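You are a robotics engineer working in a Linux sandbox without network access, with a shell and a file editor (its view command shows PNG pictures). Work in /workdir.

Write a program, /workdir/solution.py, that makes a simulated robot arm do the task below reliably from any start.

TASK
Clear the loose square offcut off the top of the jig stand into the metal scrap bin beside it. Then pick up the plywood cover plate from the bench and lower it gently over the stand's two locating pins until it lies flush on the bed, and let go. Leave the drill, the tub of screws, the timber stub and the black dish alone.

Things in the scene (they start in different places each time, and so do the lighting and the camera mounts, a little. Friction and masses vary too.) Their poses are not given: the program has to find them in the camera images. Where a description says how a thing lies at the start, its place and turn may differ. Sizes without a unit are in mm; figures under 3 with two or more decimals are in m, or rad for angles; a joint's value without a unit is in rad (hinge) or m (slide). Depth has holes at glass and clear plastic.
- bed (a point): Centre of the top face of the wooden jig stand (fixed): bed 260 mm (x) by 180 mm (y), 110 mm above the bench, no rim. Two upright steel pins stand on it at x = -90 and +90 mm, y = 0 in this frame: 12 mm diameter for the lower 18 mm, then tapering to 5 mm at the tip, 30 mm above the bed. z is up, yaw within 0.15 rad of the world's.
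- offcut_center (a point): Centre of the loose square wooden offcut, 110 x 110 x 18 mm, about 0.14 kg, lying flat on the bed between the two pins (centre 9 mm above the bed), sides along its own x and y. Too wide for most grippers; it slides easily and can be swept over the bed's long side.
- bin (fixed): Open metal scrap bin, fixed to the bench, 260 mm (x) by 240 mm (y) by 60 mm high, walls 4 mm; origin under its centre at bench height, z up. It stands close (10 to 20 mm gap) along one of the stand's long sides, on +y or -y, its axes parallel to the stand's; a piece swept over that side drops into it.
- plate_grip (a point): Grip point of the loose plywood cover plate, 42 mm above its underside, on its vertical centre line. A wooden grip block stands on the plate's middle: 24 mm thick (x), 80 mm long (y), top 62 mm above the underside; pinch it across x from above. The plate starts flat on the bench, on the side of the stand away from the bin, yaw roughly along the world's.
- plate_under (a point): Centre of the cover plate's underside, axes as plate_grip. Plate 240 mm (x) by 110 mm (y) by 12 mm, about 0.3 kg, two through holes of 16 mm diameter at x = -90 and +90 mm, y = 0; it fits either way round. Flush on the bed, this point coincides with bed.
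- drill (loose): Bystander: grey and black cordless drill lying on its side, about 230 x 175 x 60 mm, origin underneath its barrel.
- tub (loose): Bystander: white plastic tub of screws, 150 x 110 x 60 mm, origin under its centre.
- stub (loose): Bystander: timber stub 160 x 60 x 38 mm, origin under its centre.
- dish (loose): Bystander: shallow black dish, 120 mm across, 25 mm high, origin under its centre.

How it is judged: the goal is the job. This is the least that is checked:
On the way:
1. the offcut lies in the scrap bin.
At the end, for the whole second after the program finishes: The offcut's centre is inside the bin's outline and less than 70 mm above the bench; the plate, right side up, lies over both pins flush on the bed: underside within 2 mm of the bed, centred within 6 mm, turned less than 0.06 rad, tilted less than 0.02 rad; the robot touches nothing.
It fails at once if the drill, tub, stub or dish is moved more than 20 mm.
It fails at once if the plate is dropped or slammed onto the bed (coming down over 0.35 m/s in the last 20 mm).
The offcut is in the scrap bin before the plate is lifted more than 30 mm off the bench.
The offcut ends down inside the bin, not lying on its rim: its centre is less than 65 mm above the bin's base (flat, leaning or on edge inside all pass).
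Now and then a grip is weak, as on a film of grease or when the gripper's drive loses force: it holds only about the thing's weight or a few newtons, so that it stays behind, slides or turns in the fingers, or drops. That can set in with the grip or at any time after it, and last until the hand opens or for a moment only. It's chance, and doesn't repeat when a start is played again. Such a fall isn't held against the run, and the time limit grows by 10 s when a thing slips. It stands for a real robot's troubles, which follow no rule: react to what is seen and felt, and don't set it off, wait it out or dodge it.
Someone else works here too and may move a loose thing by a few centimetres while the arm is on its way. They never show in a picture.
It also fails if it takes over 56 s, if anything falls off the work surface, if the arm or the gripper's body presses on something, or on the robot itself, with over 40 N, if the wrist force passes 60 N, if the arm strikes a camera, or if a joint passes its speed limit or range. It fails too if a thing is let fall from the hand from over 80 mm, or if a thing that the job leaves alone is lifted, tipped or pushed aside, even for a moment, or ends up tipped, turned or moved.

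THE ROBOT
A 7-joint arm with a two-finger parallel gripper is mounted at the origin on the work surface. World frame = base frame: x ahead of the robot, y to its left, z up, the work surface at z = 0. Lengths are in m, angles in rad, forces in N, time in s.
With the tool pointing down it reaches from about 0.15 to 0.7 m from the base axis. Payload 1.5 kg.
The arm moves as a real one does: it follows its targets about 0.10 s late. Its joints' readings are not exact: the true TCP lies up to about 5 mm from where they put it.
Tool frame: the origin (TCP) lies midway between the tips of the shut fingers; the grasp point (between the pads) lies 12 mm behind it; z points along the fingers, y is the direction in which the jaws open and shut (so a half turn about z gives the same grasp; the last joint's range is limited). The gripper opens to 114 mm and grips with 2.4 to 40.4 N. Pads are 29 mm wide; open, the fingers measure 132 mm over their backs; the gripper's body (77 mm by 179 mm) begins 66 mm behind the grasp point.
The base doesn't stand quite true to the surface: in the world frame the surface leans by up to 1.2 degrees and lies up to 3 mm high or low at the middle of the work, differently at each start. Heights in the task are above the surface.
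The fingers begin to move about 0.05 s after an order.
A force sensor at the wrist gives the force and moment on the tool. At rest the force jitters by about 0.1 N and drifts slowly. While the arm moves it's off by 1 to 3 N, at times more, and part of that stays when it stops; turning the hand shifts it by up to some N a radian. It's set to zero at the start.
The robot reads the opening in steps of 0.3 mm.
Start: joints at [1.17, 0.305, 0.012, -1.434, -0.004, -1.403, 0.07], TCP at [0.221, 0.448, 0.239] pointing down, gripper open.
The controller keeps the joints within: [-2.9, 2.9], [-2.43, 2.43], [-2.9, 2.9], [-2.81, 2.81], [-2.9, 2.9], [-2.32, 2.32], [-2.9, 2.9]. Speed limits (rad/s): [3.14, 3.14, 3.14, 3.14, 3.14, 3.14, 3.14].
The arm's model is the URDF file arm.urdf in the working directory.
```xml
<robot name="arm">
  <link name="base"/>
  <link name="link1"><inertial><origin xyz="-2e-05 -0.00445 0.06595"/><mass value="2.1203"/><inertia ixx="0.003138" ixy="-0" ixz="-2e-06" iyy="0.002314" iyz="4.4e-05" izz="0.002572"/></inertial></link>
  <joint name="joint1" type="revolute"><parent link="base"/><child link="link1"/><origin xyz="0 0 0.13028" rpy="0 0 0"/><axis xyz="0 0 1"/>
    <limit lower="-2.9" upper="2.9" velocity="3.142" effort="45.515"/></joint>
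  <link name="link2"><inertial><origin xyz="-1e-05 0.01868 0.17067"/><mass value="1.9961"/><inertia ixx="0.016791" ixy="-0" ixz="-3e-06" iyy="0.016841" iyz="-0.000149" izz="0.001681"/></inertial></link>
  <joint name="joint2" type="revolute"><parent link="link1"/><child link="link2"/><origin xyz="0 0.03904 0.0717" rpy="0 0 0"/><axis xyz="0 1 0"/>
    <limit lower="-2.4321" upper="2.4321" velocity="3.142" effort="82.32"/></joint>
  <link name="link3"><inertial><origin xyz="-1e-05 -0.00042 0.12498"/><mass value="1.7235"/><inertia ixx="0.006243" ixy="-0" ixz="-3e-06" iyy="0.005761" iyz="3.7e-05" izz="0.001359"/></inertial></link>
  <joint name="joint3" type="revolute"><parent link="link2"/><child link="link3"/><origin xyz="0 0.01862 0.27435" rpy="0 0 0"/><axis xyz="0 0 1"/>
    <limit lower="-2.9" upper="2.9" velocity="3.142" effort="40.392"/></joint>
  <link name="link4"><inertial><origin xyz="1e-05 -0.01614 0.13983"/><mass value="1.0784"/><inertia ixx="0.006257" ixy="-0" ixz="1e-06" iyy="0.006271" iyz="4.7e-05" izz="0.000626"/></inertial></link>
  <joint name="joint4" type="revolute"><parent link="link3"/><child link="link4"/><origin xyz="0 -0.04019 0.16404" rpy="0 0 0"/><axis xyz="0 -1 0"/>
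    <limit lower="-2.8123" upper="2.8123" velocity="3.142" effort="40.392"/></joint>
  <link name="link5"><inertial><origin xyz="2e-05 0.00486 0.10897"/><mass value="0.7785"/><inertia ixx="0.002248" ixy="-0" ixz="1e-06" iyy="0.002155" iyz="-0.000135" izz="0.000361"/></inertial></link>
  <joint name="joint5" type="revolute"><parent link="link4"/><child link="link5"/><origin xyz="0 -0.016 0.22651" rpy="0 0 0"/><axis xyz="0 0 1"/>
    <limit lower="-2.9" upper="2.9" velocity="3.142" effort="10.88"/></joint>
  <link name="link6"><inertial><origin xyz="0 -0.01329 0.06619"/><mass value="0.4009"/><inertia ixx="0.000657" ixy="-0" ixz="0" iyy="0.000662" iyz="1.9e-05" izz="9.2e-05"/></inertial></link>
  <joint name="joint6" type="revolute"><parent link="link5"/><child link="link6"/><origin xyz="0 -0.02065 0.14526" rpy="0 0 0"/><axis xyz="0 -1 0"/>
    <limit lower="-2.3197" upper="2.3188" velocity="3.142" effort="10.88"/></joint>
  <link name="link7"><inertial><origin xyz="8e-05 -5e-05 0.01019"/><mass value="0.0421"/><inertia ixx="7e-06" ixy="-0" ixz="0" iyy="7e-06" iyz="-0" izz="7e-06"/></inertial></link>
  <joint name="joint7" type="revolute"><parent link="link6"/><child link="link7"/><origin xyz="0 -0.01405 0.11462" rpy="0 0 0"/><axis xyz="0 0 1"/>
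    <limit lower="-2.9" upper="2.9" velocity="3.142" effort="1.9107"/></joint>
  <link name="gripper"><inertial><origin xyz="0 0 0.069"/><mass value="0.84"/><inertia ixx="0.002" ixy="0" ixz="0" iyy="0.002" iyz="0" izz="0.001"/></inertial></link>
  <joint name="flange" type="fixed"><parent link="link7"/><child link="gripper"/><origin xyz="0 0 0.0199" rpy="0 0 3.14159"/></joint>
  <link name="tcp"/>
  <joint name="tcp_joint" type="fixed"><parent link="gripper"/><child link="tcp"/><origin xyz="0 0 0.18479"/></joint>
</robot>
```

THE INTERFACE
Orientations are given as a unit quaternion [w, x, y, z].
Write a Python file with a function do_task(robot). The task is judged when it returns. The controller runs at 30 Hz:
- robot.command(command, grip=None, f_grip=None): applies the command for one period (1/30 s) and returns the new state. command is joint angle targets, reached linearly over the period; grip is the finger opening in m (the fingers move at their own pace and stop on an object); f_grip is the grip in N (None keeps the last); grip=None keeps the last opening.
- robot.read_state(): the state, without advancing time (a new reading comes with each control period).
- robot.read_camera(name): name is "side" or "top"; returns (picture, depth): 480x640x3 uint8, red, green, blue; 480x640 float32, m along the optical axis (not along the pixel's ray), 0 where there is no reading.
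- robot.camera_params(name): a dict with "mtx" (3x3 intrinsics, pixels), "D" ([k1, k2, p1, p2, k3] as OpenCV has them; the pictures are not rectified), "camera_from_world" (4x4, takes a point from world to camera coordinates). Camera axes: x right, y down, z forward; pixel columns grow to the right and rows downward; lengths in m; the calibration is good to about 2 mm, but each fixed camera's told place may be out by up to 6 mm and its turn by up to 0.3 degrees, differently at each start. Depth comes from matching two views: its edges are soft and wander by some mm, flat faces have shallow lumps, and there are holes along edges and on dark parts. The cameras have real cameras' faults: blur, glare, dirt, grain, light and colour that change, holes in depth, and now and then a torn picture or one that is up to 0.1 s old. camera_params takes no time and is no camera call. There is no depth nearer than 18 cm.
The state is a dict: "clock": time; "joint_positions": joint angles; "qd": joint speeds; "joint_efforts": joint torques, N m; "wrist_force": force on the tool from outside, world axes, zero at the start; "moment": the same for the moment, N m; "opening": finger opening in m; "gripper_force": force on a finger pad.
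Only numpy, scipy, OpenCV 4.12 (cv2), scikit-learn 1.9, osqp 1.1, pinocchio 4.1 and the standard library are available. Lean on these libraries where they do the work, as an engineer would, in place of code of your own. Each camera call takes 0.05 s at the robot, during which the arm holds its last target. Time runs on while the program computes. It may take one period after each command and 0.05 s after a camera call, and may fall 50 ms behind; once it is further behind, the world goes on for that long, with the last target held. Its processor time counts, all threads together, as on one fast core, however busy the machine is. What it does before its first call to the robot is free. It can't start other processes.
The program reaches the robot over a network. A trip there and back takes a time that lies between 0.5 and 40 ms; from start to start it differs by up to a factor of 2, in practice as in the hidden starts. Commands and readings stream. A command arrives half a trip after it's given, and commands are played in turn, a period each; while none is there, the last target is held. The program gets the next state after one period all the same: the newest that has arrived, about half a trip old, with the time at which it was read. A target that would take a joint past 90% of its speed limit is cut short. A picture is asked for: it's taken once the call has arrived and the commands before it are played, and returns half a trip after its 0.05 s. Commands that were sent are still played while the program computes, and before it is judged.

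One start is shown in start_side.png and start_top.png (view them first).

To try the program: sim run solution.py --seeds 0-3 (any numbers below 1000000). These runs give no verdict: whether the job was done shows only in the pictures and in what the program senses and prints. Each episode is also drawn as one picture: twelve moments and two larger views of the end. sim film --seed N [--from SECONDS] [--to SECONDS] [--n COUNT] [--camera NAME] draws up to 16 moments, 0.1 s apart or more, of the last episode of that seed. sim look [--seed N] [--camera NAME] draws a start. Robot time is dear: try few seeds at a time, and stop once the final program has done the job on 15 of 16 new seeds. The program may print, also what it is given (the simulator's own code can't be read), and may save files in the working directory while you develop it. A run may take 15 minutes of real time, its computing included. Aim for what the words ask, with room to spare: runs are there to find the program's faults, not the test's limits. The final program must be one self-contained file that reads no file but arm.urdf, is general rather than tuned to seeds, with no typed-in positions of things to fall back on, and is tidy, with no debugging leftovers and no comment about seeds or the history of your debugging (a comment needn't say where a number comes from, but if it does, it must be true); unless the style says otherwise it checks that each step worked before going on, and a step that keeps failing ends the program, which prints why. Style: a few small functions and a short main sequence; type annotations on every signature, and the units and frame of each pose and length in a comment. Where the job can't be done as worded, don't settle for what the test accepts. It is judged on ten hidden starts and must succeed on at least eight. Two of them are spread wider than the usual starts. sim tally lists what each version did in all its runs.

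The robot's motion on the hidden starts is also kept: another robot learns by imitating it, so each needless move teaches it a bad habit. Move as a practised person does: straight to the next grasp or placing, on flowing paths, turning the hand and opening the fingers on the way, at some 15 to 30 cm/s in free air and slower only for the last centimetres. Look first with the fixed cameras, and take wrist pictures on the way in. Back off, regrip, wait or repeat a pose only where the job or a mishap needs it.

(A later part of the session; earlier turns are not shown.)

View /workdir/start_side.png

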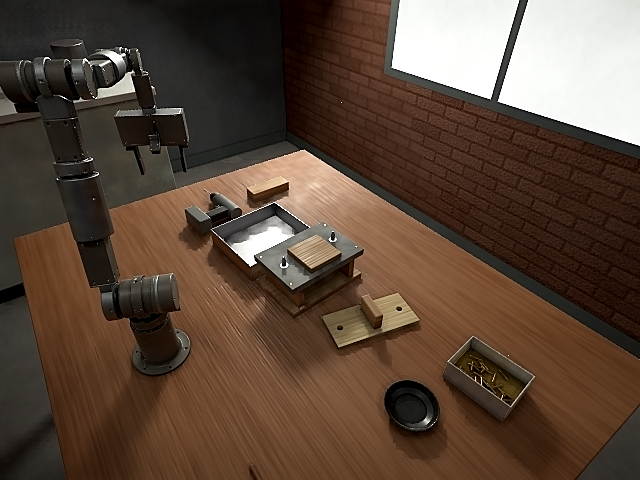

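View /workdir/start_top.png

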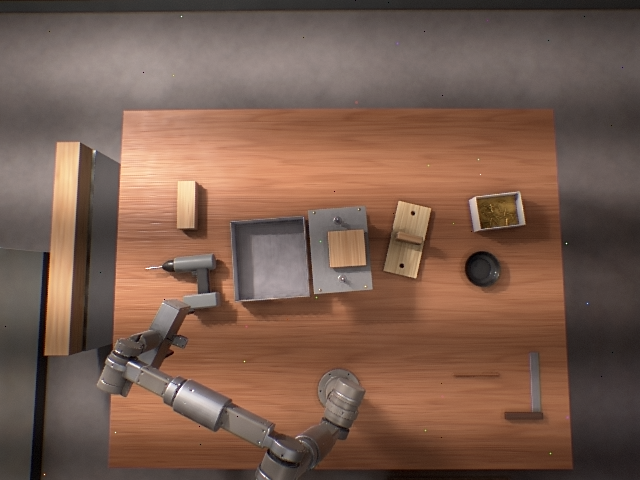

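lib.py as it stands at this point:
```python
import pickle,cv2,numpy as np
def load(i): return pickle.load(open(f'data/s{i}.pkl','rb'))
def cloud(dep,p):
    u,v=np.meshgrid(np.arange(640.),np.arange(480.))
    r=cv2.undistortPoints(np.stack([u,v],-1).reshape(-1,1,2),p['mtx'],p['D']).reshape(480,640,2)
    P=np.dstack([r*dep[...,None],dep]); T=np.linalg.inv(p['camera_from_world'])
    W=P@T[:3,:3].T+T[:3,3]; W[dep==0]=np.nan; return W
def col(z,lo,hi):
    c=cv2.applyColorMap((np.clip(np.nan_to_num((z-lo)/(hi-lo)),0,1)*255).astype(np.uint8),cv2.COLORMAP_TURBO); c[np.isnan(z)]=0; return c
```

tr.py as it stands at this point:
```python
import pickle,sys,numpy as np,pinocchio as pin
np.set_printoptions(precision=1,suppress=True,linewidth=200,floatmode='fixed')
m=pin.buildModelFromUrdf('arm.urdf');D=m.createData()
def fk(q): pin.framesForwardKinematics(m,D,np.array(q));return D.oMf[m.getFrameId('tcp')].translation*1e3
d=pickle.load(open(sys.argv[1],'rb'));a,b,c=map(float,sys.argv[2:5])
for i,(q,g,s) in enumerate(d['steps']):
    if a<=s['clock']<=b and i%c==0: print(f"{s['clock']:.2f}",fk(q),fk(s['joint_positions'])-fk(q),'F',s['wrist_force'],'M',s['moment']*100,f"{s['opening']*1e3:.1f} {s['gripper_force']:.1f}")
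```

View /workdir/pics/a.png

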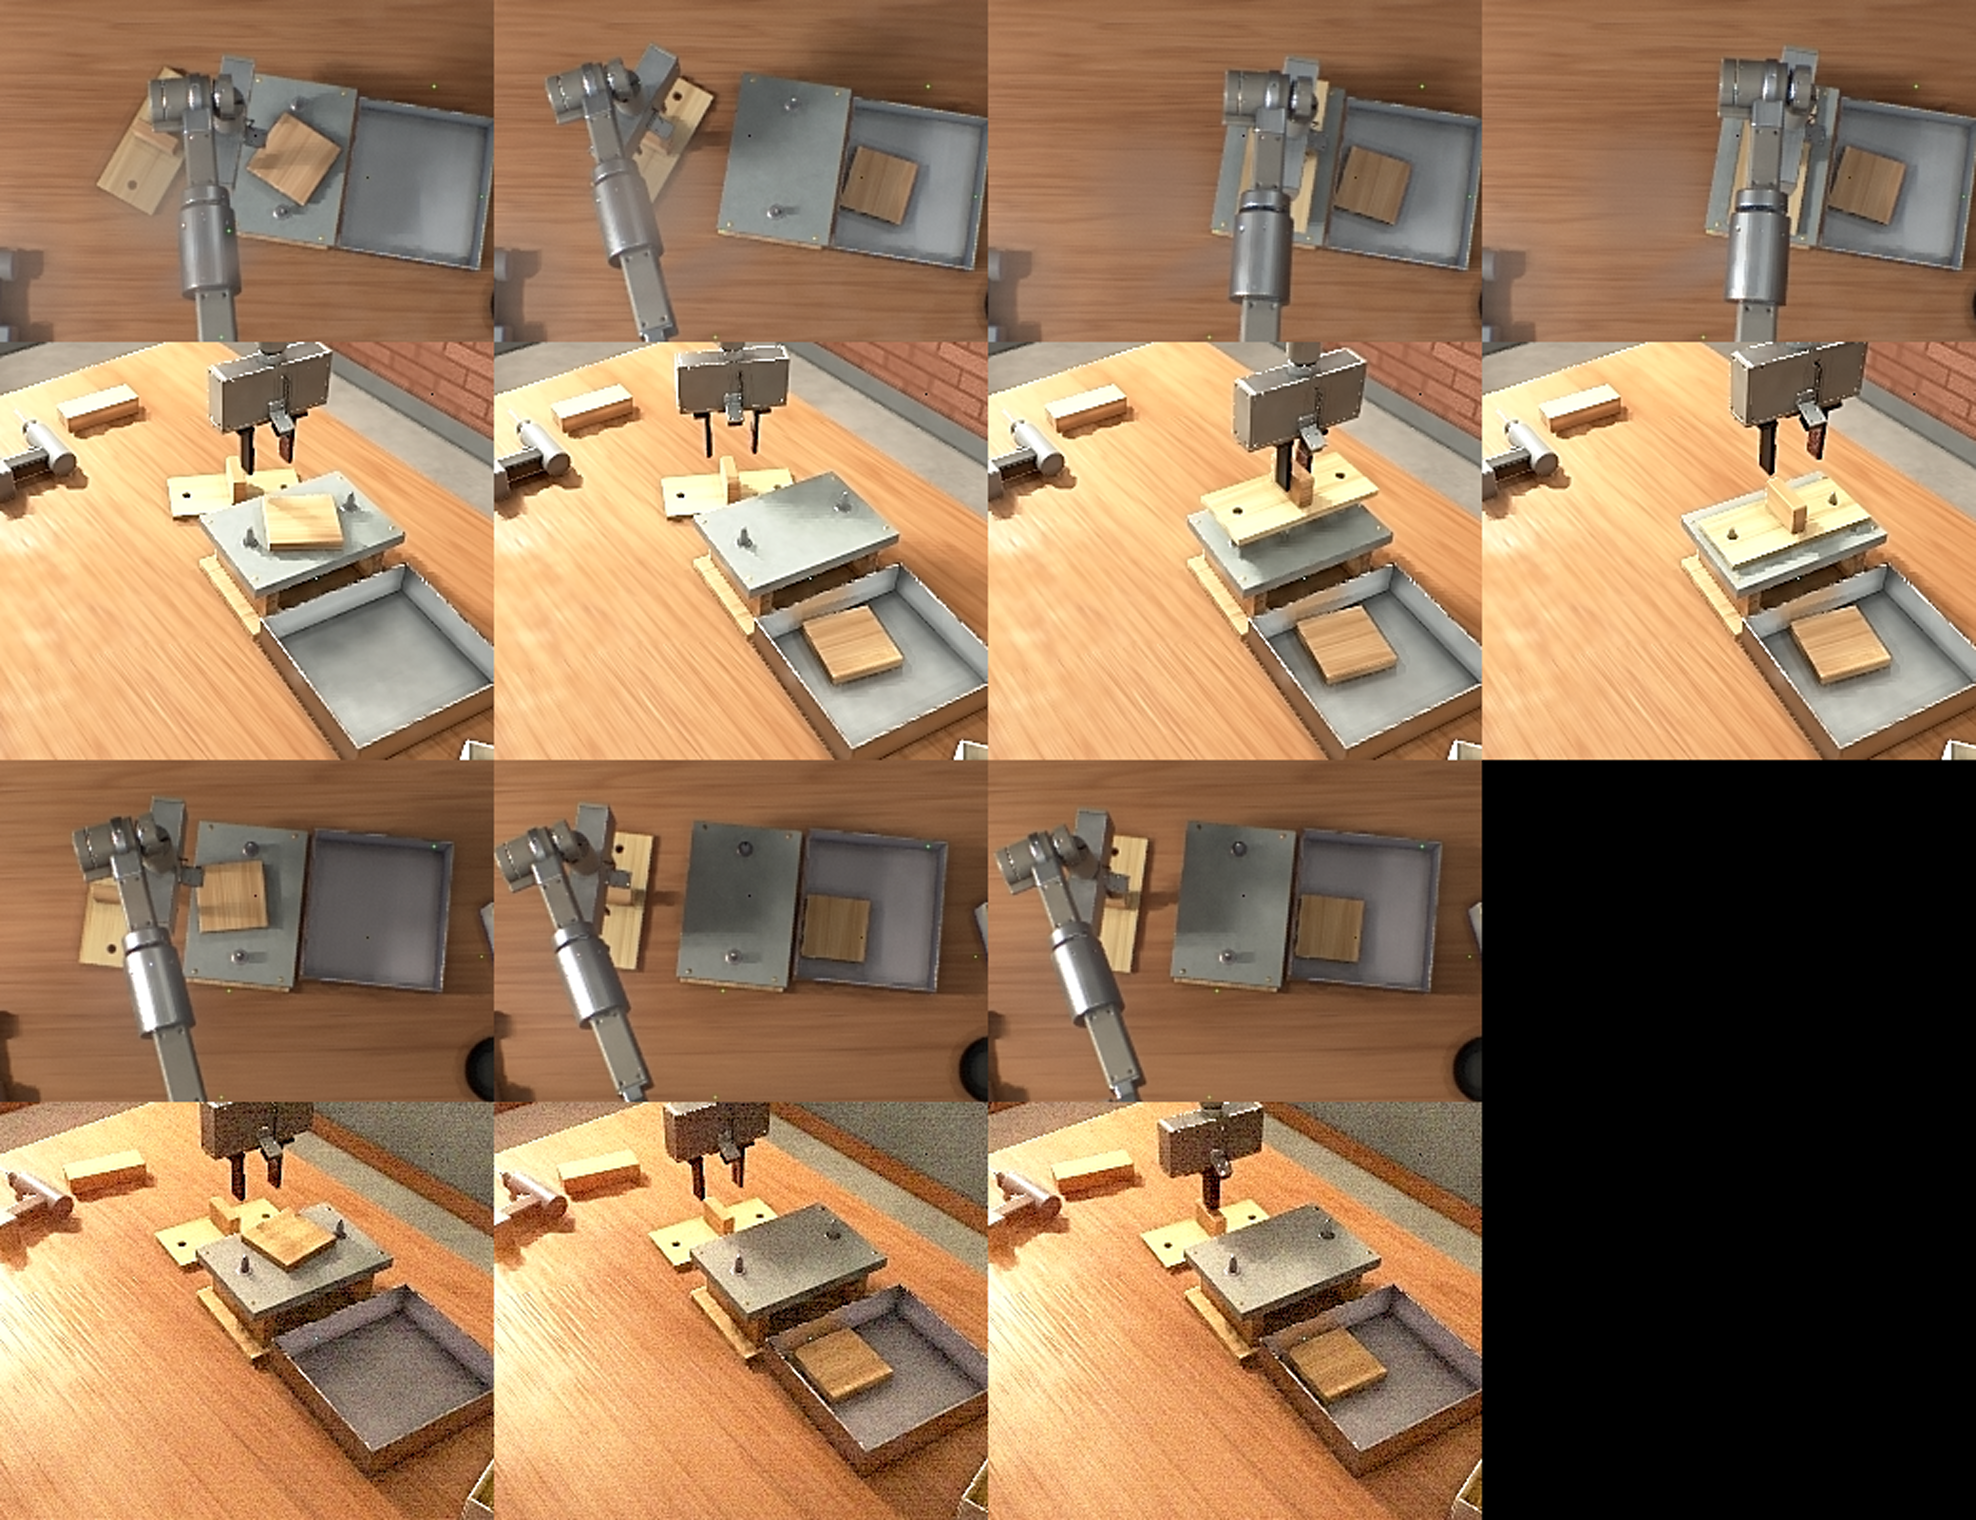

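```bash
cd /workdir; cat > t4.py <<'E'
from lib import *
for i in range(12):
  d=load(i)
  for n in('top','side'):
    g=[cv2.GaussianBlur(a[0].mean(2).astype(np.float32),(0,0),1) for a in d[n]]
    o=[]
    for a,b in((0,1),(1,2)):
        s=np.array([cv2.phaseCorrelate(g[a][r:r+60].copy(),g[b][r:r+60].copy())[0] for r in range(0,480,60)]); o.append((np.abs(s).max().round(2),np.abs(g[a]-g[b]).mean(1).max().round(1)))
    print(i,n,*[f'{a:.2f}/{b:.1f}' for a,b in o],[round(float((a[1]==0).mean()),2) for a in d[n]])
E
python t4.py
```

```text
0 top 0.06/0.4 0.08/0.6 [0.04, 0.04, 0.04]
0 side 0.03/0.6 0.04/0.4 [0.04, 0.04, 0.04]
1 top 0.04/0.5 0.03/0.4 [0.05, 0.05, 0.05]
1 side 0.04/8.6 0.04/8.7 [0.04, 0.04, 0.04]
2 top 0.16/7.6 0.13/6.0 [0.05, 0.05, 0.05]
2 side 0.04/1.1 0.03/1.0 [0.04, 0.04, 0.04]
3 top 0.06/10.3 0.07/8.0 [0.05, 0.04, 0.04]
3 side 0.06/12.1 0.05/12.3 [0.04, 0.05, 0.05]
4 top 0.06/0.5 0.05/0.4 [0.04, 0.04, 0.04]
4 side 0.05/4.2 0.06/4.3 [0.04, 0.04, 0.04]
5 top 0.06/1.4 0.05/1.4 [0.05, 0.04, 0.04]
5 side 0.10/1.4 0.07/1.6 [0.04, 0.04, 0.04]
6 top 0.66/7.3 0.18/6.1 [0.05, 0.04, 0.04]
6 side 0.07/4.0 0.06/4.1 [0.04, 0.04, 0.04]
7 top 0.08/9.5 0.13/9.7 [0.05, 0.05, 0.05]
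7 side 0.07/24.7 0.06/18.6 [0.05, 0.05, 0.05]
8 top 0.05/14.6 0.07/14.6 [0.05, 0.04, 0.05]
8 side 0.03/0.5 0.02/0.5 [0.06, 0.05, 0.05]
9 top 0.11/1.6 0.13/1.6 [0.05, 0.04, 0.05]
9 side 0.07/9.9 0.05/10.8 [0.04, 0.04, 0.04]
10 top 0.06/0.8 0.04/0.9 [0.04, 0.04, 0.05]
10 side 0.04/25.7 0.04/26.2 [0.05, 0.04, 0.05]
11 top 0.17/58.0 0.06/45.0 [0.04, 0.04, 0.04]
11 side 0.15/63.8 0.19/63.6 [0.04, 0.04, 0.04]
```

```bash
cd /workdir; python tr.py data/r12991156.pkl 2.8 4.6 3; cat > t5.py <<'E'
from lib import *
import pinocchio as pin
m=pin.buildModelFromUrdf('arm.urdf');D=m.createData()
d=pickle.load(open('data/r12990203.pkl','rb'));im=np.zeros((600,1200,3),np.uint8)
for n,k,a in d['pics'][4:]:
    pin.framesForwardKinematics(m,D,d['steps'][k-1][2]['joint_positions']);T=np.linalg.inv(D.oMf[m.getFrameId('tcp')].homogeneous)
    P=cloud(a[1],d[n+'_p']).reshape(-1,3)@T[:3,:3].T+T[:3,3];P=P[(abs(P-(0,0,-.1))<(.14,.14,.12)).all(1)]
    for p in P:
        for j in(0,1): cv2.circle(im,(int(300+600*j+p[j]*2000),int(500+p[2]*2000)),1,(0,255,0) if n=='top' else (255,255,255),-1)
for g in range(0,1200,100): im[:,g,2]=255
for g in range(0,600,100): im[g,:,2]=255
cv2.imwrite('pics/a.png',im)
E
python t5.py
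```

View /workdir/pics/a.png

```text
2.84 [638.4 116.3 147.6] [-0.8  0.8  8.1] F [-0.3  0.3  0.3] M [-0.6  7.9  0.1] 60.0 0.0
2.94 [638.4 116.2 136.7] [ 2.1  1.8 12.4] F [0.5 1.9 0.4] M [ 2.9 -0.8  0.5] 60.0 0.0
3.04 [638.2 115.7 126.6] [ 1.1  2.2 11.0] F [ 0.4 -0.3 -1.6] M [0.9 0.8 0.5] 60.0 0.0
3.14 [637.3 110.4 119.3] [-0.4  7.0  7.5] F [-0.2  0.9 -0.0] M [ 1.8  3.5 -0.9] 60.0 0.0
3.24 [635.0  96.0 116.6] [ 2.2 18.9  2.3] F [ 0.4  1.6 -0.9] M [9.3 1.0 0.7] 60.0 0.0
3.34 [631.9  76.7 116.5] [ 1.8 22.5 -4.2] F [ 1.1 -0.0 -1.0] M [6.5 0.2 1.0] 60.0 0.0
3.44 [628.7  57.0 116.6] [ 2.7 21.2 -4.0] F [ 2.3  0.3 -0.4] M [10.5  2.0 -0.2] 60.0 0.1
3.54 [625.6  37.2 116.7] [ 3.1 19.1 -3.0] F [ 0.4  0.4 -0.7] M [ 8.4  0.8 -8.5] 60.0 0.2
3.64 [622.5  17.5 116.8] [ 3.2 18.3 -2.8] F [-0.2  2.0 -2.5] M [7.5 0.1 0.0] 60.0 0.1
3.74 [619.3  -2.3 116.9] [ 3.3 18.3 -2.7] F [ 0.6 -0.0 -0.5] M [ 6.3 -1.2 -0.0] 60.0 0.1
3.84 [616.2 -22.1 116.9] [ 3.3 18.9 -2.7] F [-0.1  0.6  0.4] M [ 9.9 -0.7 -0.5] 60.0 0.2
3.94 [613.1 -41.8 117.0] [ 3.3 18.7 -2.6] F [-0.8  0.0 -1.4] M [7.2 0.1 0.9] 60.0 0.2
4.04 [609.9 -61.6 117.1] [ 3.3 18.7 -2.3] F [-0.4 -0.6 -2.2] M [ 6.6  0.8 -0.5] 60.0 0.1
4.14 [607.0 -80.0 119.0] [ 2.8 17.1 -4.1] F [-0.2 -0.7 -1.7] M [1.7 1.0 0.2] 60.0 0.0
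4.24 [605.3 -91.7 130.2] [  0.8   8.6 -13.2] F [ 0.7 -1.3 -2.6] M [ 0.7 -5.3  1.2] 60.0 0.0
4.34 [605.0 -94.7 147.7] [ -5.8  -1.5 -20.4] F [-2.1 -1.2 -2.3] M [-8.0 20.2  0.2] 60.0 0.0
4.44 [605.1 -94.8 157.1] [ -2.6  -4.1 -12.9] F [ 0.5 -1.3 -0.3] M [-0.8 -0.0  0.5] 60.0 0.0
4.54 [605.1 -94.8 158.3] [-1.8 -3.5 -3.7] F [ 0.2  0.3 -0.6] M [ 0.8  0.3 -0.5] 60.0 0.0
```

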